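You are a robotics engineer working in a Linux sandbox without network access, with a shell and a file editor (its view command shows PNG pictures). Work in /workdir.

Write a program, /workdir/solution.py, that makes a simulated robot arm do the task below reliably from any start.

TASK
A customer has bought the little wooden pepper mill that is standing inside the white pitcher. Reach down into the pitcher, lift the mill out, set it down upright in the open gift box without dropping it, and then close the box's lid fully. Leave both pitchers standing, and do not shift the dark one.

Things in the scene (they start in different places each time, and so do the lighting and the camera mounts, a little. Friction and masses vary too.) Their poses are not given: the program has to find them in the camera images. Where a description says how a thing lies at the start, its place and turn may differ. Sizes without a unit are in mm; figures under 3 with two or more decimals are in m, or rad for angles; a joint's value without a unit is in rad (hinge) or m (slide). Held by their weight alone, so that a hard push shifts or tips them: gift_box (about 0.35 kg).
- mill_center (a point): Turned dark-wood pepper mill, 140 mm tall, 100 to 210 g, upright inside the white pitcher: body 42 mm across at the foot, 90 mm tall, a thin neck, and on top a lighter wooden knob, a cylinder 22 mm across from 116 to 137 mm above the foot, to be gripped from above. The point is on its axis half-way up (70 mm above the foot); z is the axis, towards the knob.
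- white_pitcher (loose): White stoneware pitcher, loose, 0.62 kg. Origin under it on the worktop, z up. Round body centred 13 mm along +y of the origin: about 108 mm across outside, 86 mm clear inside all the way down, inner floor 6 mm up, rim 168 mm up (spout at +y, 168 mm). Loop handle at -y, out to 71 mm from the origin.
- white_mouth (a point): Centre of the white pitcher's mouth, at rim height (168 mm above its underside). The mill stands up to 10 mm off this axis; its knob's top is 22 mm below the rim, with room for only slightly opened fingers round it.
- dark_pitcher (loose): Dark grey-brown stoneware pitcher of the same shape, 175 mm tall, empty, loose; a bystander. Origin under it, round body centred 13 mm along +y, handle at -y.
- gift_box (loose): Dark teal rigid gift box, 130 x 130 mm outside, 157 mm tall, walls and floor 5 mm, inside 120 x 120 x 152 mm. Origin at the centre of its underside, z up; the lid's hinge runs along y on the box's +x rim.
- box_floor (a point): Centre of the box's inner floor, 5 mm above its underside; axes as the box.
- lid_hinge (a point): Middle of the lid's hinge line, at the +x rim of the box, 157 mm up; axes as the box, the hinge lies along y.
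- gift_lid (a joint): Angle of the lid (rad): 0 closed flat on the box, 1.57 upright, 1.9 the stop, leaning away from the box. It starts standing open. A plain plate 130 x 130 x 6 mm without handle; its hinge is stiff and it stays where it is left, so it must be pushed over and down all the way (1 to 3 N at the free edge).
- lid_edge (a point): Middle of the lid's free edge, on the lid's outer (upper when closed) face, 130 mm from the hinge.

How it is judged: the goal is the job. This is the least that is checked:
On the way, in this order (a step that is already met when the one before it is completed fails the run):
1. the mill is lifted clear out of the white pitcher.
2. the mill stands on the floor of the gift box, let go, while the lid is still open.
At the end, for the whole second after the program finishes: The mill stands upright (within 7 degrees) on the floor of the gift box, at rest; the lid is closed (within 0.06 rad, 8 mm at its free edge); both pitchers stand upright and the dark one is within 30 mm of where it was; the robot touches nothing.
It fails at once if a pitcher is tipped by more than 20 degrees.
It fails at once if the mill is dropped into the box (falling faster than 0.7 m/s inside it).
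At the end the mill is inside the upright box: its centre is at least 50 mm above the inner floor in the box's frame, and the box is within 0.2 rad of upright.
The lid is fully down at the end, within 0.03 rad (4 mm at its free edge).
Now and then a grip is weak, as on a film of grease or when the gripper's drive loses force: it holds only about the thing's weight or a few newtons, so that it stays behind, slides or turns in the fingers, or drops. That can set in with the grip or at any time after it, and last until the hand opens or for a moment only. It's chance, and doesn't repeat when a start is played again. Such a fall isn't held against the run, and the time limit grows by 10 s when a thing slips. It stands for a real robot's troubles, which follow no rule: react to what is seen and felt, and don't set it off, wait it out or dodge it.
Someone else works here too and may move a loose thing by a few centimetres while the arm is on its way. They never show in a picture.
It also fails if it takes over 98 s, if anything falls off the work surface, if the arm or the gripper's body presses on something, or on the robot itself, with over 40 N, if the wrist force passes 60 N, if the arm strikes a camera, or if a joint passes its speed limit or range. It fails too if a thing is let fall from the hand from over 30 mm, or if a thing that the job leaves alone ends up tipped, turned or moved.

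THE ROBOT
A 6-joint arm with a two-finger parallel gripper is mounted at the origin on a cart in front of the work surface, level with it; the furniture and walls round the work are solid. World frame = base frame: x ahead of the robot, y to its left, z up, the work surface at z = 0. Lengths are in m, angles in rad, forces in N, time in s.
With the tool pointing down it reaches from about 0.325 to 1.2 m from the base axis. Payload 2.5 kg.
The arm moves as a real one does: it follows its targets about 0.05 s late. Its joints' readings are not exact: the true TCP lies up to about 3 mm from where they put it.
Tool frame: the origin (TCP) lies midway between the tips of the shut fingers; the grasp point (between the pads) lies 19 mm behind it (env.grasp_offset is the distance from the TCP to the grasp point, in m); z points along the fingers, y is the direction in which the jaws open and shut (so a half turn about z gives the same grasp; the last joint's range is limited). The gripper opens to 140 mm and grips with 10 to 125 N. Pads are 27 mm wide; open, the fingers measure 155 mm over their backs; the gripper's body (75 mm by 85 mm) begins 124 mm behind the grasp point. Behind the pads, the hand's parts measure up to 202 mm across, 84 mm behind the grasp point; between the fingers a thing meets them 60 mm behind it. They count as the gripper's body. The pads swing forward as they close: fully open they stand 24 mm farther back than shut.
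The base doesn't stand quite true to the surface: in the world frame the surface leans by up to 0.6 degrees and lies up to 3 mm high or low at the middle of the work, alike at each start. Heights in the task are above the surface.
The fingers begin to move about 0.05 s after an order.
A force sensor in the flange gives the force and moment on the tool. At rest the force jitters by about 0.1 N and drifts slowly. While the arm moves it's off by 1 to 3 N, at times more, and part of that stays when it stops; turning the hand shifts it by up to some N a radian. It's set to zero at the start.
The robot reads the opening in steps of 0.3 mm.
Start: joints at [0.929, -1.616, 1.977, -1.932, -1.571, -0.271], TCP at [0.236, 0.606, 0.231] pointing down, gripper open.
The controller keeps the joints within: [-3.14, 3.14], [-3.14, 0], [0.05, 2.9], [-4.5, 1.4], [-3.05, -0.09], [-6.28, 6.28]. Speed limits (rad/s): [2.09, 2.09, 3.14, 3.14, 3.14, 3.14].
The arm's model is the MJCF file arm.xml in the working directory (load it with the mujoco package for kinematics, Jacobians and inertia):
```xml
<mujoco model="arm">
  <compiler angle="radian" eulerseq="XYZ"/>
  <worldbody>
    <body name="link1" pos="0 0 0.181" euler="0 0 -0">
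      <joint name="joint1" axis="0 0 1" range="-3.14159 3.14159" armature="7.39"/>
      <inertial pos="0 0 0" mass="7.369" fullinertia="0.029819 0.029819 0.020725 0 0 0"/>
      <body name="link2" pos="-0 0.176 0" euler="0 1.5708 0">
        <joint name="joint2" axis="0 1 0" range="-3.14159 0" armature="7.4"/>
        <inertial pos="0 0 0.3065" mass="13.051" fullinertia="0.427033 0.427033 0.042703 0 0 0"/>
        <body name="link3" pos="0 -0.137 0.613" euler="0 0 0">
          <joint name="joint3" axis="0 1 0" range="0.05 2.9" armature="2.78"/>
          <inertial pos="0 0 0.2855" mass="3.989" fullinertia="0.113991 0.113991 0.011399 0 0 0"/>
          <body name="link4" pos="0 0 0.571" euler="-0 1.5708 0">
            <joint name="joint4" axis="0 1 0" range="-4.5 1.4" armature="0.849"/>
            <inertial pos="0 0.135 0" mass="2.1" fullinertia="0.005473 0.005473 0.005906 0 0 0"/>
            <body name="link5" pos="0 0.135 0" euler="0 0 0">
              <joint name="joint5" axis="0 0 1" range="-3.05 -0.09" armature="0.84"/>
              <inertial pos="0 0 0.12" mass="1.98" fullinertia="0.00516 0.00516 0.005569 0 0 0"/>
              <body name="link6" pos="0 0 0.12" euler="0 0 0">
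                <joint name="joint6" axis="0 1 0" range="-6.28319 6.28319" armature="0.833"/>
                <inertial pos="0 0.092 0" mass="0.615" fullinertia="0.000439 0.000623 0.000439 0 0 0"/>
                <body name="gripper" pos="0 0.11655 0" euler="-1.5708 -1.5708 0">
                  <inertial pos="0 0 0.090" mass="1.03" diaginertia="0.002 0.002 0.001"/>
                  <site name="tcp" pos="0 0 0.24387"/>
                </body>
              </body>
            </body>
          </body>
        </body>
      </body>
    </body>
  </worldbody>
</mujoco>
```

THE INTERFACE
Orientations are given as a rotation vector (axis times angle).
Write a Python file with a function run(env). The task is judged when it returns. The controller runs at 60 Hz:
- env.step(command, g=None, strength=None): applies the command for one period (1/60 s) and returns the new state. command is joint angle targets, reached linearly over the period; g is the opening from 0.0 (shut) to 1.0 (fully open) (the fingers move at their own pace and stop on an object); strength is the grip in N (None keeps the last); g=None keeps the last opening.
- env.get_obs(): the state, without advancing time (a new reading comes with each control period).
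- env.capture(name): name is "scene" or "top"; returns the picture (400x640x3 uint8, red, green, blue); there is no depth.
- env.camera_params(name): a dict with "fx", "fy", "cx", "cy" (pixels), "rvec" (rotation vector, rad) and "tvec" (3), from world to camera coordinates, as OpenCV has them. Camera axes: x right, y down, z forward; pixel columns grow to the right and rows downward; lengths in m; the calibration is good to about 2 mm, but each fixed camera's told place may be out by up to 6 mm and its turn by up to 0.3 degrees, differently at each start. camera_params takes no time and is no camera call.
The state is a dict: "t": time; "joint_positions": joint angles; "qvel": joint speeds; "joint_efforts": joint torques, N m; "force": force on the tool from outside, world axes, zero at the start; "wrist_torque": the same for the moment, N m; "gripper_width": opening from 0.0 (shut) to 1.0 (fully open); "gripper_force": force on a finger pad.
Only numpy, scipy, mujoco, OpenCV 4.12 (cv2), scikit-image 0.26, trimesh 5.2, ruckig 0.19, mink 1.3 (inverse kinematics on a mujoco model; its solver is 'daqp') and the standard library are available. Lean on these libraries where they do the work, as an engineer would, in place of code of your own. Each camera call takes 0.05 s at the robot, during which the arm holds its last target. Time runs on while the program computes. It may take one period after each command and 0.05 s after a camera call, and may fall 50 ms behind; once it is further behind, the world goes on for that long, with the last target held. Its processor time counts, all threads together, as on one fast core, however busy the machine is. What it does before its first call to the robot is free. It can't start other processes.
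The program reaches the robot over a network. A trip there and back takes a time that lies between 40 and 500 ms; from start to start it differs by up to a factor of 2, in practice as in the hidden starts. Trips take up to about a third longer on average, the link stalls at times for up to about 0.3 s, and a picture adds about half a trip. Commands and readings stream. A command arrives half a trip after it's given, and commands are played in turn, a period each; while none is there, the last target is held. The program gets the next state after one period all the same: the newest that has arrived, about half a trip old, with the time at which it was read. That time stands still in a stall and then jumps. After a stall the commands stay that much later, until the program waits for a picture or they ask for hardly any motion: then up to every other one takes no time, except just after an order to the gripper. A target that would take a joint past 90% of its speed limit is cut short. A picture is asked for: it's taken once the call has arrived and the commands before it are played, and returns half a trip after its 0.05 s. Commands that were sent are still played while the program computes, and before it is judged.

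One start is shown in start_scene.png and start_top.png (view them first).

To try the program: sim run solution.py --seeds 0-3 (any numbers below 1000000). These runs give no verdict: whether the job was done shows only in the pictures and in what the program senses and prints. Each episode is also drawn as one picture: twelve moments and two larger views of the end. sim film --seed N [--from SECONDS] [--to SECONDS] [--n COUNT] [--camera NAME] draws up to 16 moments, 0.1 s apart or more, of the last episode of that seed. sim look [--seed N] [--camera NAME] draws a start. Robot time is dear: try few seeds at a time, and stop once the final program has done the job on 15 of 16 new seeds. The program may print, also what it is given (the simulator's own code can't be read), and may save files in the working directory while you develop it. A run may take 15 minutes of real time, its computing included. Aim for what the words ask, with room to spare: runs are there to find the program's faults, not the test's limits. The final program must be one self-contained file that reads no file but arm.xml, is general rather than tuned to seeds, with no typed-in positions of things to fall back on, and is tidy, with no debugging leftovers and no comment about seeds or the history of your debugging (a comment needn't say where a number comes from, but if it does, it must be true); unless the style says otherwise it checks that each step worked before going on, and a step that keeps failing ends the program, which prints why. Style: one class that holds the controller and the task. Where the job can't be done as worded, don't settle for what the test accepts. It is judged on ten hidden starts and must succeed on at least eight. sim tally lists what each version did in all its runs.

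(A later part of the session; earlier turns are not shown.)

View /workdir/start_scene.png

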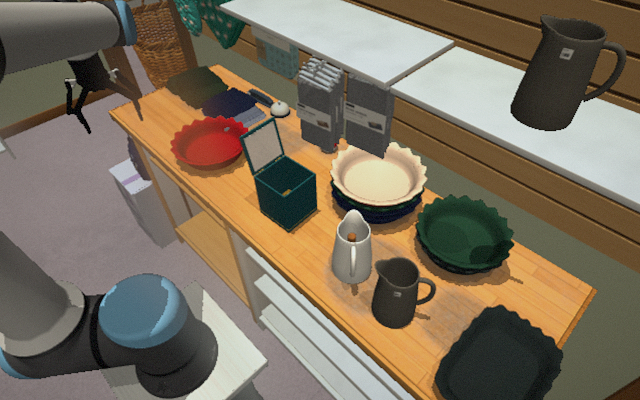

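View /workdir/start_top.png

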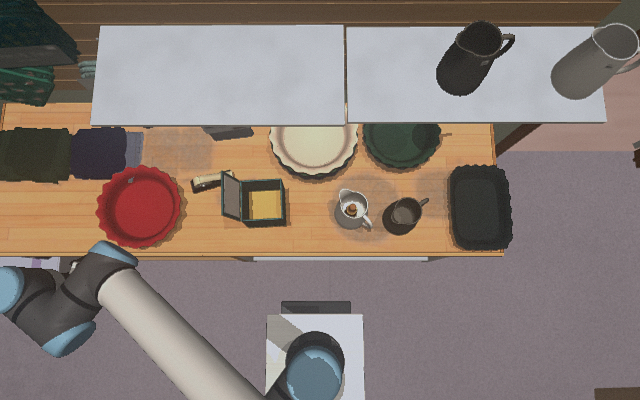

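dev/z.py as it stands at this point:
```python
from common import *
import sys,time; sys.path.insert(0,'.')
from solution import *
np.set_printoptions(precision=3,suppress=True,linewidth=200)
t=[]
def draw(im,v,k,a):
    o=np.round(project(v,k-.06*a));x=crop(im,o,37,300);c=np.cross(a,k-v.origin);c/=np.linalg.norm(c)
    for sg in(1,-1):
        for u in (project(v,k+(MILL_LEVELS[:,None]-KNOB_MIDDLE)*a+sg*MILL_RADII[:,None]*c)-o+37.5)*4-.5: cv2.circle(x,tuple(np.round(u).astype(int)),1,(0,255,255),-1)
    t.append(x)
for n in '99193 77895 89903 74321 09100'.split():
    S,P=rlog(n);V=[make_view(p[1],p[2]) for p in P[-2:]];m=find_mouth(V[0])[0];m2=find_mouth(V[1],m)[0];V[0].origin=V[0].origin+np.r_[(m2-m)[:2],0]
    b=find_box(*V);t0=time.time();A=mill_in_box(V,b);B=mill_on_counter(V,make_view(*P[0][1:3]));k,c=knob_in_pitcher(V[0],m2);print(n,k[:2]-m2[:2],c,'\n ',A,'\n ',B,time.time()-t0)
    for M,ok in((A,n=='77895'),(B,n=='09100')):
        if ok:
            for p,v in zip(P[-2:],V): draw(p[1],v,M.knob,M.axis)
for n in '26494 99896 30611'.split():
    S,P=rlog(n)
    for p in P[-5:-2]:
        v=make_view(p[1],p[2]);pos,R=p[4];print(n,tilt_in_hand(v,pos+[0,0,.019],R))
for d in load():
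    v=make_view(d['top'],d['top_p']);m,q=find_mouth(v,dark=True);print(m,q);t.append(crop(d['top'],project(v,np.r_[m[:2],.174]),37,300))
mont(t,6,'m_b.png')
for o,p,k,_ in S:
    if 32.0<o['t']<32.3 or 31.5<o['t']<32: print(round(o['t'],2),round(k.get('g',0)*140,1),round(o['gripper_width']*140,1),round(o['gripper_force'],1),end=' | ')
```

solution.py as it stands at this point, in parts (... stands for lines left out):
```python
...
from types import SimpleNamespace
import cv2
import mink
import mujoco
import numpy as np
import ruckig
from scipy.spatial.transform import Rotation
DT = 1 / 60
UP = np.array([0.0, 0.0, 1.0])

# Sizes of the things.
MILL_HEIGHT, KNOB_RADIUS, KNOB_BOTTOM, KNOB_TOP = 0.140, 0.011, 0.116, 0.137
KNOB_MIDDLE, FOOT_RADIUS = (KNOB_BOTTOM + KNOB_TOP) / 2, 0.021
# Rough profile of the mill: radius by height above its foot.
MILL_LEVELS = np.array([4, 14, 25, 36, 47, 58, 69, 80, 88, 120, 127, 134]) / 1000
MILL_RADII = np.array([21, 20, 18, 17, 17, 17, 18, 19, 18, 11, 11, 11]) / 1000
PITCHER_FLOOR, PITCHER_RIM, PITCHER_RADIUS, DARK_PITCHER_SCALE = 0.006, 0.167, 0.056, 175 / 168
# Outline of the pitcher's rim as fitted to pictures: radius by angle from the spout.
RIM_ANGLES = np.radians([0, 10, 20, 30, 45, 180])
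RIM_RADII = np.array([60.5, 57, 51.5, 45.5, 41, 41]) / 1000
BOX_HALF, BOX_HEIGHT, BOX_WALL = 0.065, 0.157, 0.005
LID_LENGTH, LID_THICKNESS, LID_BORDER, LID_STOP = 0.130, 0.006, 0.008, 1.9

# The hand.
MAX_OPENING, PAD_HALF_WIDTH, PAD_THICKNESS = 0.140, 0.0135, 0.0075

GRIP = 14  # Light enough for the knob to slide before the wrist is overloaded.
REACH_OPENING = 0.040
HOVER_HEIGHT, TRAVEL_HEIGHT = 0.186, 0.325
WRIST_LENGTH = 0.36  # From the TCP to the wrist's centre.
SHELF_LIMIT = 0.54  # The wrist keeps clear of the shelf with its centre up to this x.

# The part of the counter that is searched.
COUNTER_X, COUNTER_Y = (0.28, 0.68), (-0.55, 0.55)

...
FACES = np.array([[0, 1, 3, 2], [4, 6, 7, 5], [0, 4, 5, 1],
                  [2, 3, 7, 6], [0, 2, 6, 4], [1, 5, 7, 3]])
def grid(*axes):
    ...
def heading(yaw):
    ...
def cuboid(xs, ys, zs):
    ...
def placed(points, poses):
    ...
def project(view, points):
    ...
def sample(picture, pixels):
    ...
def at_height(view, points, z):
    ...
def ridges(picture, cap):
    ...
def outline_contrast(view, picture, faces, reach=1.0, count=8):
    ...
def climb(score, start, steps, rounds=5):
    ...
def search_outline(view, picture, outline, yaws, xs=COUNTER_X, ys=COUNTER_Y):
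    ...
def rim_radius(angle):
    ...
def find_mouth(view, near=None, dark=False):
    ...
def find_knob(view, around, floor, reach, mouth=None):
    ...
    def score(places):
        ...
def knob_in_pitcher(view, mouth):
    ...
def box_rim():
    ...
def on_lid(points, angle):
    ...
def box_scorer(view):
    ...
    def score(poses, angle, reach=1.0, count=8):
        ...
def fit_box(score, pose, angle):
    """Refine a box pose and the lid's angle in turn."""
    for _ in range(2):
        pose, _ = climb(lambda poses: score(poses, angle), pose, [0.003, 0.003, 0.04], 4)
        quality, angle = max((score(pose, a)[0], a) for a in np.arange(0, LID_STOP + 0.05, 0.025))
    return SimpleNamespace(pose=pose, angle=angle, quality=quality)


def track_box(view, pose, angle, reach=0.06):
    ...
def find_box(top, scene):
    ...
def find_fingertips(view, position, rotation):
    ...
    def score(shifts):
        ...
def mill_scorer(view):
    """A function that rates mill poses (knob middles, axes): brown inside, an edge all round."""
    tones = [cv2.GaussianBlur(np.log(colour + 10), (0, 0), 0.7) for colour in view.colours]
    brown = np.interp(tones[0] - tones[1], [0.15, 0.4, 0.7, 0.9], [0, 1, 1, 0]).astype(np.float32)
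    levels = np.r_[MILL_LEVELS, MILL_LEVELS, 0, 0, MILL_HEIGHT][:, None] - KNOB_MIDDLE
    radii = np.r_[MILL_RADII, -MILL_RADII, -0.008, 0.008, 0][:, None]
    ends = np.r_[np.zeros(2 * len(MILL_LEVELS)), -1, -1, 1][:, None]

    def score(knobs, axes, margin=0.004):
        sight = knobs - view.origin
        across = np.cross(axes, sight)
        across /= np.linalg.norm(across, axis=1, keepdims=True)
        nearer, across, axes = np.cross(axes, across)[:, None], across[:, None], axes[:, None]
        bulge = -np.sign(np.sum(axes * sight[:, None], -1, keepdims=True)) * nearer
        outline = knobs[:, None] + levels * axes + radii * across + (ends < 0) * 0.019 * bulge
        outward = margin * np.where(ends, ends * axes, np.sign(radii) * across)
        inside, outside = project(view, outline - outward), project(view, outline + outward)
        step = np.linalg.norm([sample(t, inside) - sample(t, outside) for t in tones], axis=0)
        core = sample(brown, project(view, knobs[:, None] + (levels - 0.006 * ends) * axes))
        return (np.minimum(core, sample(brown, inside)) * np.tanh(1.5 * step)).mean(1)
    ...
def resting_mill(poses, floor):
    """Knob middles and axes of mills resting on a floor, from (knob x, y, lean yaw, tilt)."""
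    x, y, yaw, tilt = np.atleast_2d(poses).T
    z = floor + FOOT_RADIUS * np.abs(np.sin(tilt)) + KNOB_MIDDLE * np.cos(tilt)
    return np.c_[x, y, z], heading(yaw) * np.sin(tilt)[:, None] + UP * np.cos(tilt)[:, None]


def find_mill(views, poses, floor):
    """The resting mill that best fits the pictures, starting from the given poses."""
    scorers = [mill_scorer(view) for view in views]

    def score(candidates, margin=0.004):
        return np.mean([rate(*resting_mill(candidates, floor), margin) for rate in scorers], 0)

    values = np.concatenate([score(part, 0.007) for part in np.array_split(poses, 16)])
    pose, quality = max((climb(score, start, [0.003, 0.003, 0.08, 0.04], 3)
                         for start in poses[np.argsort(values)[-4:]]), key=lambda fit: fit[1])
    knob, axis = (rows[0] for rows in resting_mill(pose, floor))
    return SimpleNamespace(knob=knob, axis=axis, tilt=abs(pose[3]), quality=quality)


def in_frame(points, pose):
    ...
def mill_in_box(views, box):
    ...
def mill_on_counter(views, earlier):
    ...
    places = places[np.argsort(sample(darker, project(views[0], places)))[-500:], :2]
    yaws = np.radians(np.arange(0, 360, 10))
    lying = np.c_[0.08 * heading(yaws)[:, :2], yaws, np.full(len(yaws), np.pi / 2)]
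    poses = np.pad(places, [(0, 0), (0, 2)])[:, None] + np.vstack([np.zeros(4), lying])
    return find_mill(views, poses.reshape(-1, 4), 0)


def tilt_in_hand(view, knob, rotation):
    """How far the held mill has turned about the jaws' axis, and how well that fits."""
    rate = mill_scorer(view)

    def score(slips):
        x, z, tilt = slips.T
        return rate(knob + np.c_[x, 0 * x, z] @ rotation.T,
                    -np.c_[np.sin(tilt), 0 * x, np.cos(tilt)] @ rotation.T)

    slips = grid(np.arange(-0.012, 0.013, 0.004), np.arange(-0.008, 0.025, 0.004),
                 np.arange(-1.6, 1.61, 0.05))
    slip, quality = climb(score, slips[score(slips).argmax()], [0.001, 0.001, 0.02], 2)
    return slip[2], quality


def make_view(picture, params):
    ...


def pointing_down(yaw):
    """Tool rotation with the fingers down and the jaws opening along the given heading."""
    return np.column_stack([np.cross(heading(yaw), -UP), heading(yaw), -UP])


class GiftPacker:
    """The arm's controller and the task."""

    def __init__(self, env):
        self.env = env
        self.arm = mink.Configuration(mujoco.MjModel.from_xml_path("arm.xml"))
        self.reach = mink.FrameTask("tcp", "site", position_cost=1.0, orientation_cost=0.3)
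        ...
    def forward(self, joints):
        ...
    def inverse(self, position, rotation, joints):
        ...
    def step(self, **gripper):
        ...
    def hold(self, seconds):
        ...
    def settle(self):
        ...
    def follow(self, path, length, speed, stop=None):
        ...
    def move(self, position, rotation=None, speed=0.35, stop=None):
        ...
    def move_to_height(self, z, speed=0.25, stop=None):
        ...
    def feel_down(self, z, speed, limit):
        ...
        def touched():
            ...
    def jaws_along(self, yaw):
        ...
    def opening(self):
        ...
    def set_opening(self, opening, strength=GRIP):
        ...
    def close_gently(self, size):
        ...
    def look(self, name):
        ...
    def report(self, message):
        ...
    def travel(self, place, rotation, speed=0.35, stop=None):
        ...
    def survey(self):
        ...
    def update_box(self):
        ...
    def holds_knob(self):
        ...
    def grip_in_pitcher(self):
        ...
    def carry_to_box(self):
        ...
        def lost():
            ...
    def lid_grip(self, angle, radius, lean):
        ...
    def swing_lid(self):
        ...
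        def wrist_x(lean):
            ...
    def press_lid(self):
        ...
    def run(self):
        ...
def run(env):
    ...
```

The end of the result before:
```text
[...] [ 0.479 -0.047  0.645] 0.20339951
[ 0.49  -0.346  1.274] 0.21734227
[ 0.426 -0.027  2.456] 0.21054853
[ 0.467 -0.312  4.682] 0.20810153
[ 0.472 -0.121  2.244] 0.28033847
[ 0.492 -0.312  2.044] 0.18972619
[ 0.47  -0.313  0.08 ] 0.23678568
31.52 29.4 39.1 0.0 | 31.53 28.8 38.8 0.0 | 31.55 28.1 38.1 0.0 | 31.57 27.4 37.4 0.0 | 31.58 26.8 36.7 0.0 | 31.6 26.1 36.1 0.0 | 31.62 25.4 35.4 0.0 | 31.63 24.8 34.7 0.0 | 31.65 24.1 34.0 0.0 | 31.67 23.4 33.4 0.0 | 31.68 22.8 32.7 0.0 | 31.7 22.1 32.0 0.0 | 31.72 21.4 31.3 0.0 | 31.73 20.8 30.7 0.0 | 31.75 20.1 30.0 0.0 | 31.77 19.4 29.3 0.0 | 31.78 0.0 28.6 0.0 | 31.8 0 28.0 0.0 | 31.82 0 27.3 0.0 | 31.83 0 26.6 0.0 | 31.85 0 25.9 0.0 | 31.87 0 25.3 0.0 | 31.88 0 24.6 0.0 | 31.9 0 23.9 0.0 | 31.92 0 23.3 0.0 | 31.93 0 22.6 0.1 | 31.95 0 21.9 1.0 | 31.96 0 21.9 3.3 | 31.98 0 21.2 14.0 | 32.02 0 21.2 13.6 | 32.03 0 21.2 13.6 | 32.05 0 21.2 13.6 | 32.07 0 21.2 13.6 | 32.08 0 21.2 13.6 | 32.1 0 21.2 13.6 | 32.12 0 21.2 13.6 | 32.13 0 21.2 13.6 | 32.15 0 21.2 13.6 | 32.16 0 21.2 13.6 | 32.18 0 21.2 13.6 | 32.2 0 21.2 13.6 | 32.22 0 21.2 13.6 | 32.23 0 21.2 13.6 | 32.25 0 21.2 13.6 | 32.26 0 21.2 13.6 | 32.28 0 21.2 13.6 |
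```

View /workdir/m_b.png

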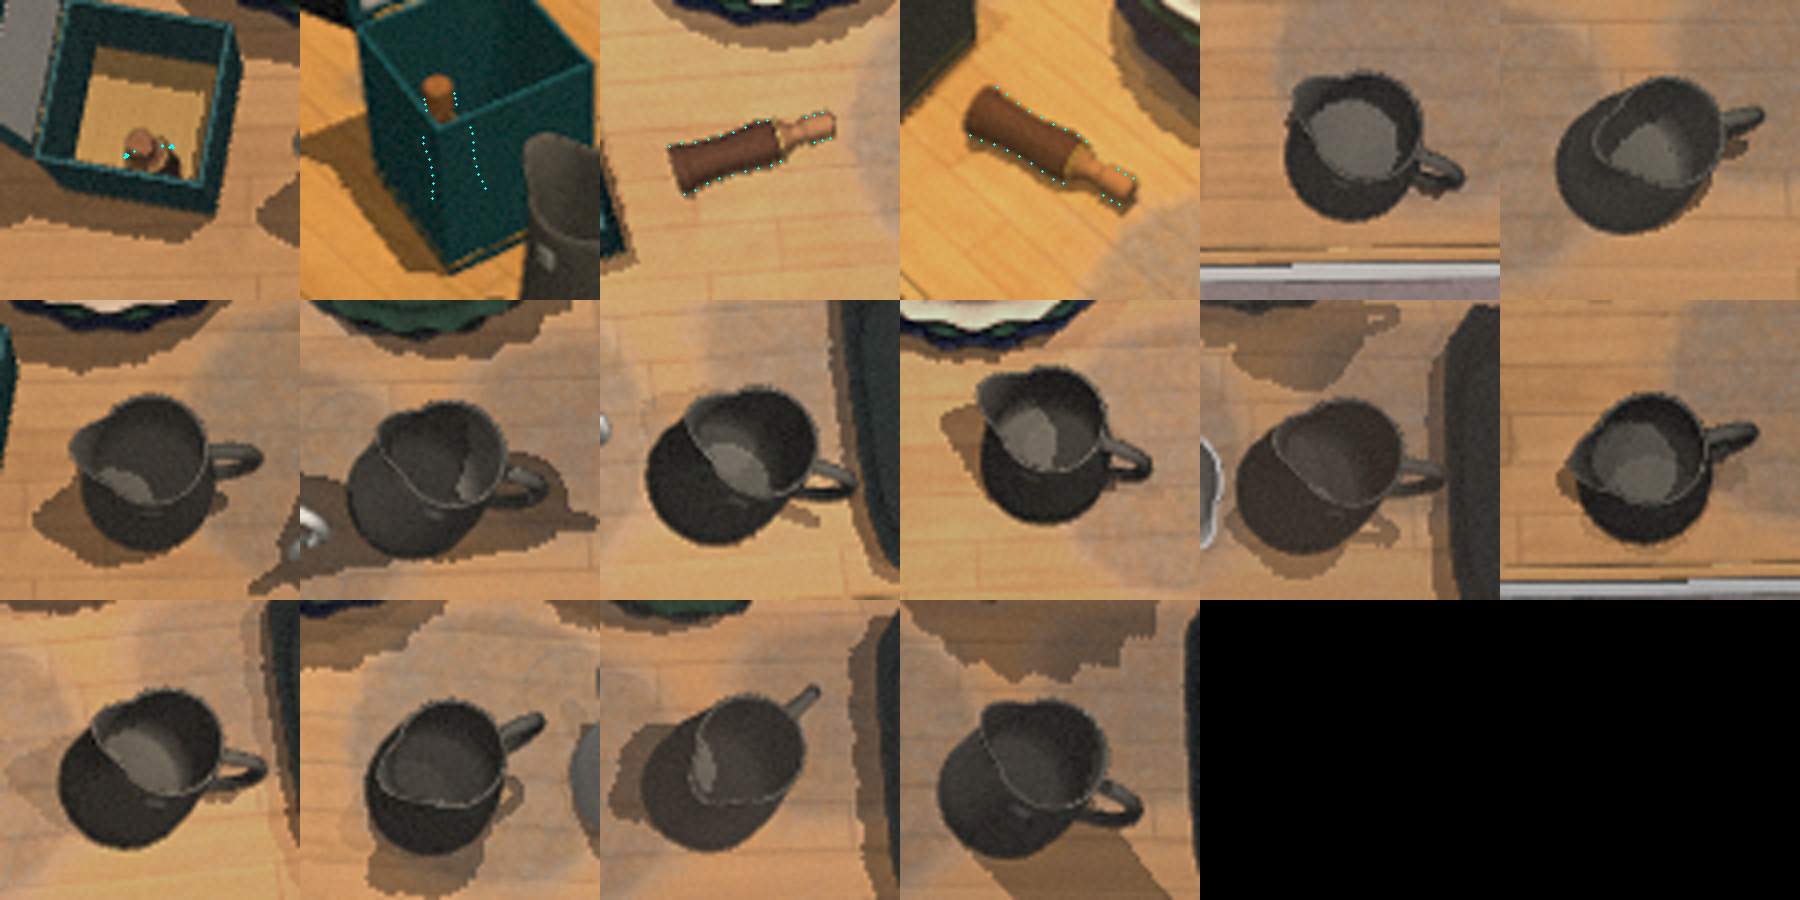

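```bash
cd /workdir; cat > dev/z2.py <<'E'
exec(open('dev/z.py').read().split("for n in '99193")[0])
for n in '89903 99193 77895'.split():
    S,P=rlog(n);V=[make_view(p[1],p[2]) for p in P[-2:]];m=find_mouth(V[0])[0];m2=find_mouth(V[1],m)[0];V[0].origin=V[0].origin+np.r_[(m2-m)[:2],0]
    print([(knob_in_pitcher(v,m2)[0][:2]-m2[:2],knob_in_pitcher(v,m2)[1]) for v in V])
    y=np.radians(np.arange(0,360,10));poses=np.c_[m2[:2]+.028*heading(y)[:,:2],y,0*y+.42]
    K,A=resting_mill(poses,.006);s=mill_scorer(V[0])(K,A);print(s);i=s.argmax()
    b=find_box(*V);print([find_knob(v,b.pose,.005,.042) for v in V])
    for p,v in zip(P[-2:],V):
        o=np.round(project(v,np.r_[m2[:2],.15]));x=crop(p[1],o,22,450)
        for u in (project(v,K[i]+np.array([.01,0,-.036])[:,None]*A[i])-o+22.5)*10: cv2.circle(x,tuple(u.astype(int)),2,(0,255,255),-1)
        t.append(x)
mont(t[:4],4,'m_b.png')
E
python dev/z2.py
```

View /workdir/m_b.png

```text
[(array([-0.011, -0.009]), np.float64(14.931385338306427)), (array([0.008, 0.033]), np.float64(0.6245916299521923))]
[0.061 0.059 0.07  0.085 0.103 0.111 0.105 0.112 0.112 0.134 0.205 0.185 0.166 0.14  0.108 0.163 0.149 0.152 0.144 0.183 0.156 0.158 0.166 0.166 0.17  0.187 0.136 0.099 0.068 0.087 0.1   0.08  0.077
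 0.078 0.072 0.058]
[(array([0.493, 0.29 , 0.142]), np.float32(14.853344)), (array([0.448, 0.238, 0.142]), np.float32(5.0570436))]
[(array([0.005, 0.008]), np.float64(26.48441481590271)), (array([0.005, 0.007]), np.float64(36.30665385723114))]
[0.076 0.059 0.069 0.08  0.085 0.105 0.116 0.133 0.144 0.118 0.108 0.13  0.139 0.166 0.136 0.081 0.104 0.146 0.152 0.159 0.184 0.194 0.143 0.132 0.119 0.104 0.083 0.074 0.067 0.064 0.052 0.046 0.039
 0.05  0.052 0.059]
[(array([0.427, 0.192, 0.142]), np.float32(14.900347)), (array([0.439, 0.189, 0.142]), np.float32(9.914256))]
[(array([ 0.016, -0.004]), np.float64(0.8888697996735573)), (array([-0.002, -0.035]), np.float64(1.0104565370522574))]
[0. 0. 0. 0. 0. 0. 0. 0. 0. 0. 0. 0. 0. 0. 0. 0. 0. 0. 0. 0. 0. 0. 0. 0. 0. 0. 0. 0. 0. 0. 0. 0. 0. 0. 0. 0.]
[(array([0.483, 0.196, 0.142]), np.float32(28.566635)), (array([0.488, 0.159, 0.142]), np.float32(53.95241))]
```

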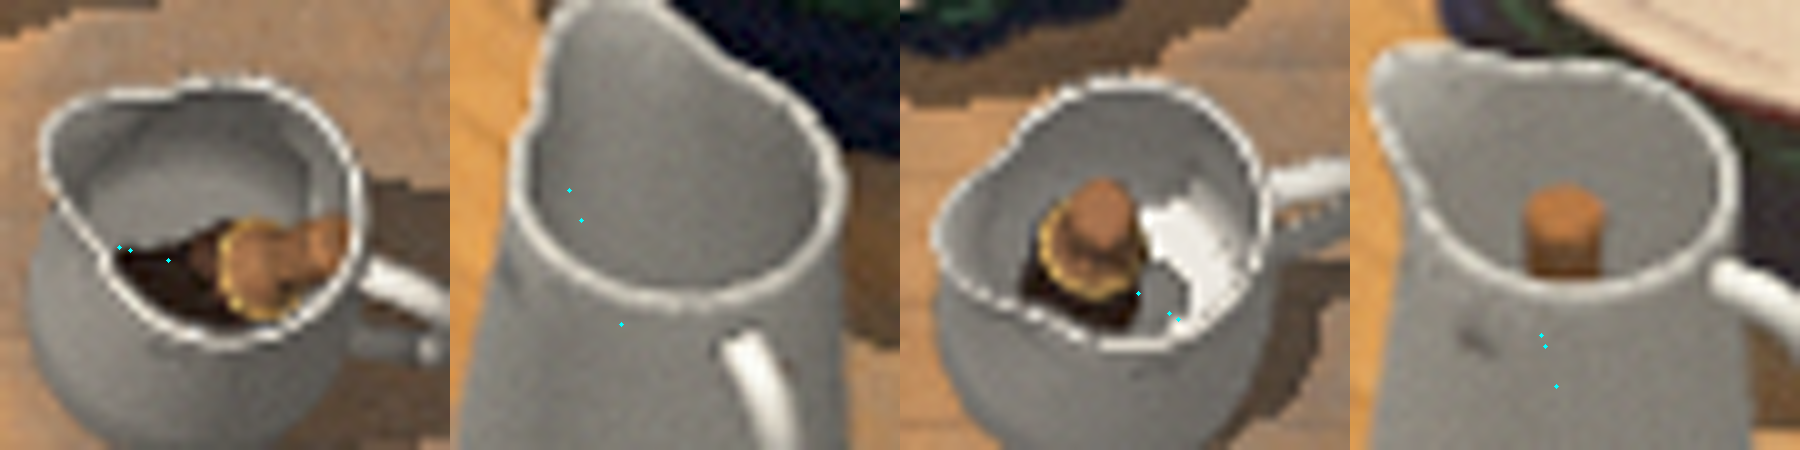

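```bash
cd /workdir; python - <<'E'
s=open('solution.py').read()
a=s.index("def find_mill(");b=s.index("def tilt_in_hand")
s=s[:a]+'''def silhouette_scorer(view, opening):
    """A function that rates mill poses by their overlap with the brown seen through an opening."""
    red, green, _ = view.colours
    pixels = project(view, opening).astype(np.float32)
    tone = sample(cv2.GaussianBlur(np.log((red + 5) / (green + 5)), (0, 0), 0.7), pixels)
    brown = tone > max(0.2, np.percentile(tone, 55) + 0.09)
    levels, radii = MILL_BALLS.T

    def score(knobs, axes):
        balls = knobs[:, None] + (levels[:, None] - KNOB_MIDDLE) * axes[:, None]
        sizes = radii * view.focal[0] / ((balls - view.origin) @ view.rotation[2])
        u, v = np.moveaxis(project(view, balls).astype(np.float32), -1, 0)[..., None]
        covered = ((u - pixels[:, 0]) ** 2 + (v - pixels[:, 1]) ** 2 < sizes[..., None] ** 2).any(1)
        return (covered & brown).sum(1) / ((covered | brown).sum(1) + 10)
    return score


def fit_mill(scorers, poses, floor):
    """The resting mill that best fits the pictures, starting from the given poses."""
    def score(candidates):
        return np.mean([rate(*resting_mill(candidates, floor)) for rate in scorers], axis=0)

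    values = np.concatenate([score(part) for part in np.array_split(poses, 16)])
    pose, quality = max((climb(score, start, [0.003, 0.003, 0.08, 0.03], 2)
                         for start in poses[np.argsort(values)[-3:]]), key=lambda fit: fit[1])
    knob, axis = (rows[0] for rows in resting_mill(pose, floor))
    return SimpleNamespace(knob=knob, yaw=pose[2], tilt=abs(pose[3]), quality=quality)


def in_frame(points, pose):
    """World points in the frame of a thing at the pose (x, y, yaw)."""
    return placed(points - np.r_[pose[:2], 0], [0, 0, -pose[2]])[0]


def mill_inside(views, pose, half_width, floor, rim, norm):
    """The mill standing or leaning in a round (norm 2) or square (norm inf) container."""
    def within(points, gap):
        return np.linalg.norm(points[:, :2], norm, axis=1) < half_width - gap

    def lattice(step, gap):
        span = np.arange(-half_width, half_width, step)
        points = grid(span, span, [rim])
        return placed(points[within(points, gap)], pose)[0]

    places = lattice(0.007, 0.009)[:, :2]
    leans = np.vstack([[0, 0], grid(np.radians(np.arange(0, 360, 20)), np.arange(0.4, 1.1, 0.15))])
    poses = np.c_[np.repeat(places, len(leans), 0), np.tile(leans, (len(places), 1))]
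    knobs, axes = resting_mill(poses, floor)
    propped = (poses[:, 3] == 0) | ~within(in_frame(knobs, pose), FOOT_RADIUS)
    fits = within(in_frame(knobs - KNOB_MIDDLE * axes, pose), 0.014)
    scorers = [silhouette_scorer(view, lattice(half_width / 14, 0.005)) for view in views]
    return fit_mill(scorers, poses[propped & fits], floor)


def mill_on_counter(views, earlier):
    """The mill lying or standing where the first view has grown darker than an earlier one."""
    darker = cv2.GaussianBlur(earlier.colours[0] - views[0].colours[0], (0, 0), 1.5)
    places = grid(np.arange(*COUNTER_X, 0.006), np.arange(*COUNTER_Y, 0.006), [FOOT_RADIUS])
    places = places[np.argsort(sample(darker, project(views[0], places)))[-600:], :2]
    yaws = np.radians(np.arange(0, 360, 10))
    lying = np.c_[0.08 * heading(yaws)[:, :2], yaws, np.full(len(yaws), np.pi / 2)]
    poses = np.pad(places, [(0, 0), (0, 2)])[:, None] + np.vstack([np.zeros(4), lying])
    return fit_mill([mill_scorer(view) for view in views], poses.reshape(-1, 4), 0)


'''+s[b:]
s=s.replace("    knob, axis = (rows[0] for rows in resting_mill(pose, floor))\n    return SimpleNamespace(knob=knob,","    knobs, _ = resting_mill(pose, floor)\n    return SimpleNamespace(knob=knobs[0],")
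s=s.replace("def score(knobs, axes, margin=0.004)","def score(knobs, axes)").replace("outward = margin * np","outward = 0.004 * np")
s=s.replace("PITCHER_FLOOR, PITCHER_RIM, P","""# The mill as a chain of balls: height above its foot and radius.
MILL_BALLS = np.array([[14, 21], [32, 18], [48, 17], [64, 18], [80, 19],
                       [104, 9], [119, 11], [131, 11.5]]) / 1000
PITCHER_FLOOR, PITCHER_RIM, P""")
s=s.replace("PITCHER_FLOOR, PITCHER_RIM, PITCHER_RADIUS, DARK_PITCHER_SCALE = 0.006, 0.167, 0.056, 175 / 168","PITCHER_FLOOR, PITCHER_RIM, PITCHER_BORE, PITCHER_RADIUS = 0.006, 0.167, 0.043, 0.056\nDARK_PITCHER_SCALE = 175 / 168")
a=s.index("class GiftPacker")
s=s[:a]+'''def jaws_along(yaw):
    """Of the two upright hand rotations with the jaws along a heading, the one mid-range."""
    return pointing_down((yaw + 1.9) % np.pi - 1.9)


def hand_angles(rotation):
    """A tool rotation as its lean (a rotation vector) and yaw; blends never wind up the wrist."""
    lean = Rotation.align_vectors([rotation[:, 2]], [-UP])[0]
    x, y, _ = lean.inv().apply(rotation[:, 1])
    return np.r_[lean.as_rotvec(), np.arctan2(y, x)]


def hand_rotation(angles):
    return Rotation.from_rotvec(angles[:3]).as_matrix() @ pointing_down(angles[3])


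def clear_of_shelf(poses_at):
    """The smallest angle for which the tool poses keep the wrist well away from the shelf."""
    def wrist_x(angle):
        return max(p[0] - WRIST_LENGTH * r[0, 2] for p, r in poses_at(angle))
    return min(np.linspace(-0.4, 0.4, 17),
               key=lambda angle: (round(max(wrist_x(angle), SHELF_LIMIT - 0.02), 3), abs(angle)))


class GiftPacker:
    """The arm's controller and the task."""

    def __init__(self, env):
        self.env = env
        self.arm = mink.Configuration(mujoco.MjModel.from_xml_path("arm.xml"))
        self.reach = mink.FrameTask("tcp", "site", position_cost=1.0, orientation_cost=0.3)
        self.state = env.get_obs()
        self.joints = np.array(self.state["joint_positions"])
        self.position, self.rotation = self.lookout = self.forward(self.joints)
        self.camera_shift = {"scene": np.zeros(3), "top": np.zeros(3)}
        self.first_top = self.top = self.scene = self.mouth = self.box = None
        self.knob_depth, self.tilt = env.grasp_offset, 0.0  # How the mill sits in the hand.

    # Controller

    def forward(self, joints):
        self.arm.update(joints)
        pose = self.arm.get_transform_frame_to_world("tcp", "site")
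        return pose.translation().copy(), pose.rotation().as_matrix()

    def inverse(self, position, rotation):
        self.arm.update(self.joints)
        self.reach.set_target(
            mink.SE3.from_rotation_and_translation(mink.SO3.from_matrix(rotation), position))
        for _ in range(20):
            if np.linalg.norm(self.reach.compute_error(self.arm)) < 1e-6:
                return self.arm.q
            self.arm.integrate_inplace(mink.solve_ik(self.arm, [self.reach], 1, "daqp", 1e-8), 1)
        raise RuntimeError(f"the arm cannot reach {np.round(position, 3)}")

    def step(self, **gripper):
        self.state = self.env.step(self.joints, **gripper)

    def settle(self):
        """Wait until the readings show the arm at rest on its target."""
        for _ in range(90):
            self.step()
            if (np.abs(self.state["joint_positions"] - self.joints).max() < 3e-4
                    and np.abs(self.state["qvel"]).max() < 0.006):
                return

    def follow(self, path, length, speed, stop=None):
        """Run along path(0..1) -> (position, rotation). True if stop() cut the move short."""
        length = max(length, 1e-6)
        goal, profile = ruckig.InputParameter(1), ruckig.OutputParameter(1)
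        goal.target_position = [length]
        goal.max_velocity, goal.max_acceleration, goal.max_jerk = [speed], [0.9], [6.0]
        generator, stopped, result = ruckig.Ruckig(1, DT), False, ruckig.Result.Working
        while result == ruckig.Result.Working:
            result = generator.update(goal, profile)
            profile.pass_to_input(goal)
            self.position, self.rotation = path(profile.new_position[0] / length)
            self.joints = self.inverse(self.position, self.rotation)
            self.step()
            if stop and not stopped and stop():
                stopped = True
                goal.control_interface = ruckig.ControlInterface.Velocity
                goal.max_acceleration, goal.max_jerk = [2.0], [40.0]
        return stopped

    def move(self, position, rotation=None, speed=0.35, stop=None):
        """Move the TCP in a straight line, turning the hand evenly on the way."""
        start, angles = self.position, hand_angles(self.rotation)
        shift = position - start
        turn = np.zeros(4) if rotation is None else hand_angles(rotation) - angles
        length = max(np.linalg.norm(shift), 0.45 * np.linalg.norm(turn[:3]), 0.25 * abs(turn[3]))
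        return self.follow(lambda u: (start + u * shift, hand_rotation(angles + u * turn)),
                           length, speed, stop)

    def move_to_height(self, z, speed=0.25, stop=None):
        return self.move(np.r_[self.position[:2], z], speed=speed, stop=stop)

    def travel(self, place, rotation, speed=0.35, stop=None):
        """Move over a place at a height that clears the things, leaning away from the shelf."""
        self.move_to_height(TRAVEL_HEIGHT)
        excess = max(place[0] - WRIST_LENGTH * rotation[0, 2] - SHELF_LIMIT, 0)
        rotation = Rotation.from_euler("y", -excess / WRIST_LENGTH).as_matrix() @ rotation
        return self.move(np.r_[place[:2], TRAVEL_HEIGHT], rotation, speed, stop)

    def feel_towards(self, position, speed, limit):
        """Move until the hand is pushed up by the limit, and ease back to there. True if it was."""
        self.settle()
        rest, touches = self.state["force"][2], []

        def touched():
            if self.state["force"][2] - rest > limit:
                touches.append(self.forward(self.state["joint_positions"])[0])
            return bool(touches)

        if not self.move(position, speed=speed, stop=touched):
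            self.settle()
        if touched():
            self.move(touches[0])
        return bool(touches)

    def feel_down(self, z, speed, limit=3):
        return self.feel_towards(np.r_[self.position[:2], z], speed, limit)

    def opening(self):
        return self.state["gripper_width"] * MAX_OPENING

    def set_opening(self, opening):
        """Move the fingers and wait until they have stopped."""
        self.step(g=opening / MAX_OPENING)
        begun = changed = self.state["t"]
        last = self.opening()
        while self.state["t"] < min(max(begun + 0.7, changed + 0.2), begun + 3):
            self.step()
            if abs(self.opening() - last) > 0.0005:
                last, changed = self.opening(), self.state["t"]

    def holds(self, size):
        return abs(self.opening() - size) < 0.004

    def grip(self, size):
        """Shut the fingers slowly on a thing, and once more if the grip feels weak."""
        for again in (False, True):
            if again:
                self.report("the grip feels weak, taking it again")
                self.set_opening(size + 0.014)
            for opening in np.arange(self.opening(), size - 0.003, -0.04 * DT):
                self.step(g=opening / MAX_OPENING)
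            self.set_opening(0)
            if not self.holds(size) or self.state["gripper_force"] > GRIP / 2:
                break
        return self.holds(size)

    def look(self, name):
        view = make_view(self.env.capture(name), self.env.camera_params(name))
        view.origin = view.origin + self.camera_shift[name]
        return view

    def report(self, message):
        print(f"{self.state['t']:5.1f} s  {message}")

    # Task: looking

    def survey(self):
        """Find the white pitcher and the box, with the arm out of the cameras' way."""
        if self.first_top is not None:
            self.travel(*self.lookout, 0.5)
        self.step(g=0.0, strength=GRIP)
        self.top, self.scene = self.look("top"), self.look("scene")
        self.first_top = self.first_top or self.top
        from_above, top_clarity = find_mouth(self.top)
        self.mouth, clarity = find_mouth(self.scene, from_above)
        disagreement = np.r_[self.mouth[:2] - from_above[:2], 0]
        if min(top_clarity, clarity) < 0.15 or np.linalg.norm(disagreement) > 0.025:
            raise RuntimeError("the white pitcher is not to be seen")
        self.camera_shift["top"] += disagreement
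        self.top.origin = self.top.origin + disagreement
        self.box = find_box(self.top, self.scene)
        self.report(f"DBG survey {self.mouth} {top_clarity:.2f} {clarity:.2f} {disagreement} {self.box}")
        if self.box.quality < 200:
            raise RuntimeError("the open gift box is not to be seen")

    def update_box(self):
        """Look at the box again. Returns how far it has moved."""
        self.settle()
        self.scene = self.look("scene")
        before, self.box = self.box, track_box(self.scene, self.box.pose, self.box.angle)
        self.report(f"DBG box {self.box}")
        if self.box.quality < 100:
            raise RuntimeError("lost sight of the gift box")
        return np.r_[self.box.pose[:2] - before.pose[:2], 0]

    def mill_stands_at(self, place):
        """Whether the last picture shows the knob straight above a place on the box's floor."""
        knob, contrast = find_knob(self.scene, place, BOX_WALL, 0.025)
        self.report(f"DBG placed {knob[:2] - place[:2]} {contrast:.0f}")
        return contrast > 12 and np.linalg.norm(knob[:2] - place[:2]) < 0.02

    # Task: the mill

    def pack_mill(self):
        """Stand the mill in the box, picking it up again from wherever a slip has left it."""
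        for _ in range(5):
            self.survey()
            where, mill = self.locate_mill()
            self.report(f"the mill is {where}, tilted by {np.degrees(mill.tilt):.0f} degrees")
            if where == "in the box" and mill.tilt < LEANING:
                return
            pick = {"in the pitcher": self.pick_from_pitcher, "in the box": self.pick_from_box,
                    "on the counter": self.pick_from_counter}[where]
            if pick(mill):
                if self.carry_to_box(mill) and self.set_down():
                    return
                self.report("the mill has slipped")
            self.set_opening(NARROW_OPENING)
        raise RuntimeError("could not get the mill into the box")

    def locate_mill(self):
        views = self.top, self.scene
        (above, plain), (aside, clear) = (knob_in_pitcher(view, self.mouth) for view in views)
        self.report(f"DBG knob {above[:2] - self.mouth[:2]} {aside - above} {plain:.0f} {clear:.0f}")
        if min(plain, clear) > 12 and np.linalg.norm(above - aside) < 0.005:
            return "in the pitcher", SimpleNamespace(knob=(above + aside) / 2, tilt=0.0)
        mill = mill_inside(views, self.mouth, PITCHER_BORE, PITCHER_FLOOR, PITCHER_RIM, 2)
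        self.report(f"DBG {mill}")
        if mill.quality > 0.2:
            return "in the pitcher", mill
        mill = mill_inside(views, self.box.pose, BOX_HALF - BOX_WALL, BOX_WALL, BOX_HEIGHT, np.inf)
        self.report(f"DBG {mill}")
        if mill.quality > 0.2:
            return "in the box", mill
        mill = mill_on_counter(views, self.first_top)
        self.report(f"DBG {mill}")
        if mill.quality > 0.45:
            return "on the counter", mill
        raise RuntimeError("the mill is not to be seen")

    def pick_from_pitcher(self, mill):
        """Grip the knob with the jaws across its offset from the axis, where there is most room."""
        offset = mill.knob[:2] - self.mouth[:2]
        bearing = np.arctan2(offset[1], offset[0])
        self.travel(self.mouth, jaws_along(bearing + np.pi / 2))
        self.move_to_height(HOVER_HEIGHT)
        self.settle()

        # One picture shows whether the pitcher is still there and how far camera and arm differ.
        scene = self.look("scene")
        (before, was), (now, still) = (knob_in_pitcher(v, self.mouth) for v in (self.scene, scene))
        error, contrast = find_fingertips(scene, self.position, self.rotation)
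        self.report(f"DBG hover {now - before} {was:.0f} {still:.0f} {error} {contrast:.0f}")
        if contrast < 6 or (was > 20 and (still < 5 or np.linalg.norm(now - before) > 0.004)):
            self.report("the pitcher is no longer under the hand")
            return False
        for shift in self.camera_shift.values():
            shift -= error

        off_axis = min(0.7 * np.linalg.norm(offset), 0.017)
        aim = self.mouth[:2] + (off_axis * heading(bearing) - error)[:2]
        opening = REACH_OPENING if off_axis < 0.012 else NARROW_OPENING
        return self.reach_for_knob(aim, mill, opening, PITCHER_RIM)

    def pick_from_box(self, mill):
        """Grip the knob of a mill that leans on the box's wall."""
        rotation = jaws_along(mill.yaw + np.pi / 2)
        half = NARROW_OPENING / 2 + PAD_THICKNESS
        fingers = grid([-PAD_HALF_WIDTH, PAD_HALF_WIDTH], [-half, half], [0]) @ rotation.T
        room = BOX_HALF - BOX_WALL - 0.004 - placed(fingers, [0, 0, -self.box.pose[2]])[0].max(0)
        aim = placed(np.clip(in_frame(mill.knob, self.box.pose), -room, room), self.box.pose)[0, :2]
        if np.any(np.abs((aim - mill.knob[:2]) @ rotation[:2, :2]) > [0.012, 0.005]):
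            raise RuntimeError("the knob lies in a corner of the box, where the fingers don't fit")
        self.travel(aim, rotation)
        return self.reach_for_knob(aim, mill, NARROW_OPENING, BOX_HEIGHT)

    def pick_from_counter(self, mill):
        """Grip the knob of a mill on the counter; a lying one is drawn upright on its foot."""
        lying = mill.tilt > LEANING
        pitchers = np.array([self.mouth, find_mouth(self.top, dark=True)[0]])[:, None, :2]
        outline = grid(np.linspace(-1, 1, 5), np.linspace(-1, 1, 7), [0])
        outline = outline * ([0.04, 0.066, 0] if lying else [0.018, 0.034, 0])
        for yaw in [mill.yaw + np.pi / 2] if lying else np.arange(0, np.pi, 0.4):
            hand = mill.knob + outline @ pointing_down(yaw).T
            if (np.linalg.norm(hand[:, :2] - pitchers, axis=-1).min() > PITCHER_RADIUS
                    and np.abs(in_frame(hand, self.box.pose)[:, :2]).max(1).min() > BOX_HALF
                    and mill.knob[0] < SHELF_LIMIT + 0.03):
                break
        else:
            raise RuntimeError("there is no room for the hand round the fallen mill")
        self.travel(mill.knob, jaws_along(yaw))
        if not self.reach_for_knob(mill.knob[:2], mill, REACH_OPENING, mill.knob[2] + 0.02):
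            return False
        if lying:
            opening = self.opening()
            for _ in range(3):
                self.set_opening(opening)
                self.report(f"DBG light {opening:.4f} {self.state['gripper_force']:.1f}")
                opening += (self.state["gripper_force"] - PIVOT_GRIP) * 0.00025
            self.move_to_height(MILL_HEIGHT, 0.06)
            self.set_opening(0)
        return True

    def reach_for_knob(self, aim, mill, opening, rim):
        """Lower the fingers round the knob and grip it, creeping wherever they could land."""
        self.step(g=opening / MAX_OPENING)
        self.move(np.r_[aim, rim + 0.008], speed=0.2)
        depth = max(mill.knob[2] - self.env.grasp_offset, 0.007)
        self.knob_depth, self.tilt = mill.knob[2] - depth, 0.0
        rest_speed = 0.02 if opening == REACH_OPENING and mill.tilt < LEANING else 0.008
        if self.feel_down(mill.knob[2] + 0.006, 0.008) or self.feel_down(depth, rest_speed):
            if self.position[2] > mill.knob[2] - 0.005:
                self.report("the fingers met something on the way down")
                return False
            self.knob_depth = mill.knob[2] - self.position[2]
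        if not self.grip(2 * KNOB_RADIUS):
            self.report("the fingers missed the knob")
            return False
        return True

    def lost_mill(self):
        return self.opening() < KNOB_RADIUS

    def upright_rotation(self):
        """The hand rotation that holds the mill upright over the box, leaning away from the lid."""
        def pose(turn):
            yaw = self.box.pose[2] + turn + (np.pi / 2 if self.tilt > 0.15 else -np.pi / 2)
            turned = Rotation.from_euler("y", -self.tilt).as_matrix()
            return self.box.pose, pointing_down(yaw) @ turned
        return pose(clear_of_shelf(lambda turn: [pose(turn)]))[1]

    def update_tilt(self):
        """Read the mill's tilt in the hand off the last picture. True if it has changed."""
        knob = self.position - self.knob_depth * self.rotation[:, 2]
        tilt, quality = tilt_in_hand(self.scene, knob, self.rotation)
        self.report(f"DBG tilt {tilt:.2f} {quality:.2f}")
        if quality < 0.3 or abs(tilt - self.tilt) < 0.12:
            return False
        self.tilt = tilt
        return True

    def carry_to_box(self, mill):
        """Lift the mill clear and bring it upright over the box's middle. False if it slips out."""
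        if self.move_to_height(TRAVEL_HEIGHT, 0.15, self.lost_mill):
            return False
        if mill.tilt > LEANING:
            x, y, _ = self.position - self.scene.origin
            self.travel(self.position, jaws_along(np.arctan2(y, x)))
            self.update_box()
            self.update_tilt()
        for _ in range(4):
            if abs(self.tilt) > 1.05:
                raise RuntimeError("the mill hangs too crooked to be stood in the box")
            if self.travel(self.box.pose, self.upright_rotation(), 0.3, self.lost_mill):
                return False
            moved = np.linalg.norm(self.update_box()) > 0.01
            if self.lost_mill():
                return False
            if not self.update_tilt() and not moved:
                return True
        raise RuntimeError("could not line the mill up with the box")

    def set_down(self):
        """Lower the mill until the floor bears it and let go. True if it is seen standing there."""
        fingers = self.rotation[:, 2]
        standing = BOX_WALL + KNOB_MIDDLE + self.knob_depth * fingers[2]
        # A leaning hand needs room above the near wall, and the knob may have slid down the pads.
        place = self.position[:2] + (self.knob_depth + 0.02) * fingers[:2]
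        if self.move(np.r_[place, standing + 0.032], speed=0.15, stop=self.lost_mill):
            return False
        moved = self.update_box()
        if np.linalg.norm(moved) > 0.008:
            self.report("the box has been moved")
            self.move(self.position + moved, speed=0.05)
        landed = self.feel_down(standing + 0.005, 0.01) or self.feel_down(standing - 0.014, 0.003)
        self.report(f"DBG floor {landed} {self.position[2] - standing:.4f}")
        if self.lost_mill():
            return False
        if not landed:
            raise RuntimeError("the mill did not meet the box's floor")
        knob = self.position - self.knob_depth * fingers
        self.set_opening(REACH_OPENING)
        self.move(self.position - 0.05 * fingers, speed=0.15)
        self.move_to_height(TRAVEL_HEIGHT)
        if self.tilt:
            self.travel(self.box.pose, jaws_along(self.box.pose[2]))
        self.update_box()
        return self.mill_stands_at(knob)

    # Task: the lid

    def close_lid(self):
        for _ in range(4):
            if self.box.angle > LID_HANDOVER + 0.15:
                self.swing_lid()
            elif self.press_lid():
                return
            self.step(g=0.0)
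            self.travel(self.box.pose, jaws_along(self.box.pose[2]))
            self.update_box()
        raise RuntimeError("could not close the lid")

    def lid_grip(self, angle, radius, lean):
        """Tool pose across the lid's free edge, leaning sideways in the lid's plane."""
        position = placed(on_lid(np.array([-radius, 0, LID_THICKNESS / 2]), angle), self.box.pose)
        turn = Rotation.from_euler("ZYX", [self.box.pose[2], angle - np.pi / 2, lean])
        return position[0], turn.as_matrix() @ pointing_down(np.pi)

    def swing_lid(self):
        """Pinch the lid and turn it about its hinge: a sideways push would tip the box."""
        radius, clear = LID_LENGTH - 0.04, LID_LENGTH + 0.025
        lean = clear_of_shelf(lambda lean: [self.lid_grip(angle, clear, lean)
                                            for angle in (self.box.angle, LID_HANDOVER)])
        self.step(g=0.05 / MAX_OPENING)
        self.move(*self.lid_grip(self.box.angle, clear, lean))
        if np.linalg.norm(self.update_box()) > 0.005:
            self.move(*self.lid_grip(self.box.angle, clear, lean))
        first = self.box.angle
        blocked = self.feel_towards(self.lid_grip(first, radius, lean)[0], 0.06, 5)
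        rest = self.state["force"]

        def arc(share):
            self.box.angle = first + share * (LID_HANDOVER - first)
            return self.lid_grip(self.box.angle, radius, lean)

        if not blocked:
            self.move(*arc(0))
            if self.grip(LID_THICKNESS):
                self.follow(arc, radius * (first - LID_HANDOVER), 0.03,
                            lambda: np.linalg.norm(self.state["force"] - rest) > 30)
            self.set_opening(0.03)
        self.move(self.position - (clear - radius) * self.rotation[:, 2], speed=0.12)

    def press_lid(self):
        """Press the half-closed lid straight down. True if it comes to a stop on the rim."""
        spot = placed(np.array([-0.01, 0, 0]), self.box.pose)[0]
        shut = BOX_HEIGHT + LID_THICKNESS
        self.move(spot + (shut + LID_LENGTH * np.sin(LID_HANDOVER) + 0.015) * UP)
        stopped = self.feel_down(shut + 0.008, 0.04, 10) or self.feel_down(shut - 0.007, 0.002, 7)
        gap = self.position[2] - shut
        self.report(f"DBG lid {stopped} {gap:.4f}")
        self.move_to_height(TRAVEL_HEIGHT)
        return stopped and gap < 0.006

    def run(self):
        try:
            self.pack_mill()
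            self.report("the mill stands in the box")
            self.close_lid()
            self.report("the lid is closed")
        except RuntimeError as reason:
            self.report(f"giving up: {reason}")


def run(env):
    GiftPacker(env).run()
'''
s=s.replace("REACH_OPENING = 0.040\n","PIVOT_GRIP = 3  # Holds the mill, but lets its weight turn it between the pads.\nREACH_OPENING, NARROW_OPENING = 0.040, 0.034\n")
s=s.replace("\n# The hand.\n","LID_HANDOVER = 0.75  # From this angle the lid can be pressed straight down.\nLEANING = 0.25  # A resting mill that seems tilted by less than this stands upright.\n\n# The hand.\n")
s=s.replace("0.0135, 0.0075\n\nGRIP","0.0135, 0.0075\nGRIP")
s=s.replace("for a in np.arange(0, LID_STOP + 0.05, 0.025))","for a in np.arange(0.4, LID_STOP + 0.03, 0.025))")
s=s.replace("Refine a box pose and the lid's angle in turn.","Refine a box pose and the angle of its open lid in turn.")
open('solution.py','w').write(s)
E
cat > dev/z2.py <<'E'
exec(open('dev/z.py').read().split("for n in '99193")[0])
L=[]
for n in '99193 77895 89903 74321 09100'.split():
    S,P=rlog(n);L.append([make_view(p[1],p[2]) for p in P[-2:]])
L+=[[make_view(d[c],d[c+'_p']) for c in('top','scene')] for d in load()]
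for V in L:
    m=find_mouth(V[0])[0];m2=find_mouth(V[1],m)[0];V[0].origin=V[0].origin+np.r_[(m2-m)[:2],0];b=find_box(*V);t0=time.time()
    A=mill_inside(V,m2,.043,.006,.167,2);B=mill_inside(V,b.pose,.06,.005,.157,np.inf)
    print(knob_in_pitcher(V[0],m2)[0][:2]-m2[:2],A.knob-np.r_[m2[:2],0],'%.2f %.2f q %.2f |'%(A.yaw,A.tilt,A.quality),in_frame(B.knob,b.pose),'%.2f q %.2f'%(B.tilt,B.quality),round(time.time()-t0,2))
E
OMP_NUM_THREADS=1 python dev/z2.py
```

```text
[0.005 0.008] [0.005 0.008 0.133] -0.16 0.04 q 0.81 | [0.038 0.055 0.132] 0.31 q 0.00 0.66
[ 0.016 -0.004] [ 0.023 -0.021  0.133] -0.24 0.31 q 0.00 | [-0.013  0.039  0.133] 0.09 q 0.59 0.65
[-0.011 -0.009] [-0.006 -0.031  0.129] 4.74 0.45 q 0.41 | [0.038 0.056 0.132] 0.31 q 0.00 0.38
[-0.014  0.001] [-0.029 -0.036  0.133] 3.60 0.31 q 0.00 | [0.035 0.053 0.132] 0.31 q 0.00 0.36
[0.007 0.016] [-0.008  0.025  0.133] 1.16 0.31 q 0.00 | [-0.052 -0.038  0.116] 0.69 q 0.11 0.44
[ 0.002 -0.005] [ 0.002 -0.005  0.133] 0.08 0.03 q 0.81 | [0.035 0.053 0.132] 0.31 q 0.00 0.41
[0.006 0.006] [0.005 0.006 0.134] -0.16 0.09 q 0.81 | [0.038 0.055 0.132] 0.31 q 0.00 0.38
[-0.008  0.006] [-0.007  0.007  0.133] -0.16 0.04 q 0.79 | [0.034 0.052 0.132] 0.31 q 0.00 0.39
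[0.003 0.   ] [0.002 0.    0.134] -0.24 0.06 q 0.80 | [0.038 0.056 0.132] 0.31 q 0.00 0.4
[-0.006  0.004] [-0.005  0.005  0.134] -0.20 0.06 q 0.72 | [-0.052 -0.038  0.116] 0.69 q 0.11 0.4
[-0.003  0.006] [-0.003  0.007  0.134] -0.08 0.06 q 0.77 | [0.035 0.053 0.132] 0.31 q 0.00 0.51
[0.002 0.004] [0.001 0.006 0.133] -0.24 0.04 q 0.76 | [-0.038 -0.034  0.117] 0.67 q 0.27 0.43
[0.003 0.001] [0.003 0.002 0.133] -0.24 0.03 q 0.77 | [-0.033 -0.025  0.117] 0.67 q 0.17 0.56
[-0.002 -0.004] [-0.002 -0.003  0.134] 0.08 0.09 q 0.83 | [ 0.03  -0.029  0.111] 0.76 q 0.14 0.47
[ 0.001 -0.001] [ 0.    -0.     0.134] -0.20 0.09 q 0.77 | [0.035 0.053 0.132] 0.31 q 0.00 0.71
[-0.002 -0.007] [-0.003 -0.007  0.134] 0.00 0.09 q 0.78 | [0.034 0.052 0.132] 0.31 q 0.00 0.65
[-0.002 -0.001] [-0.003 -0.002  0.134] 0.12 0.09 q 0.80 | [-0.039  0.009  0.115] 0.70 q 0.33 0.5
```

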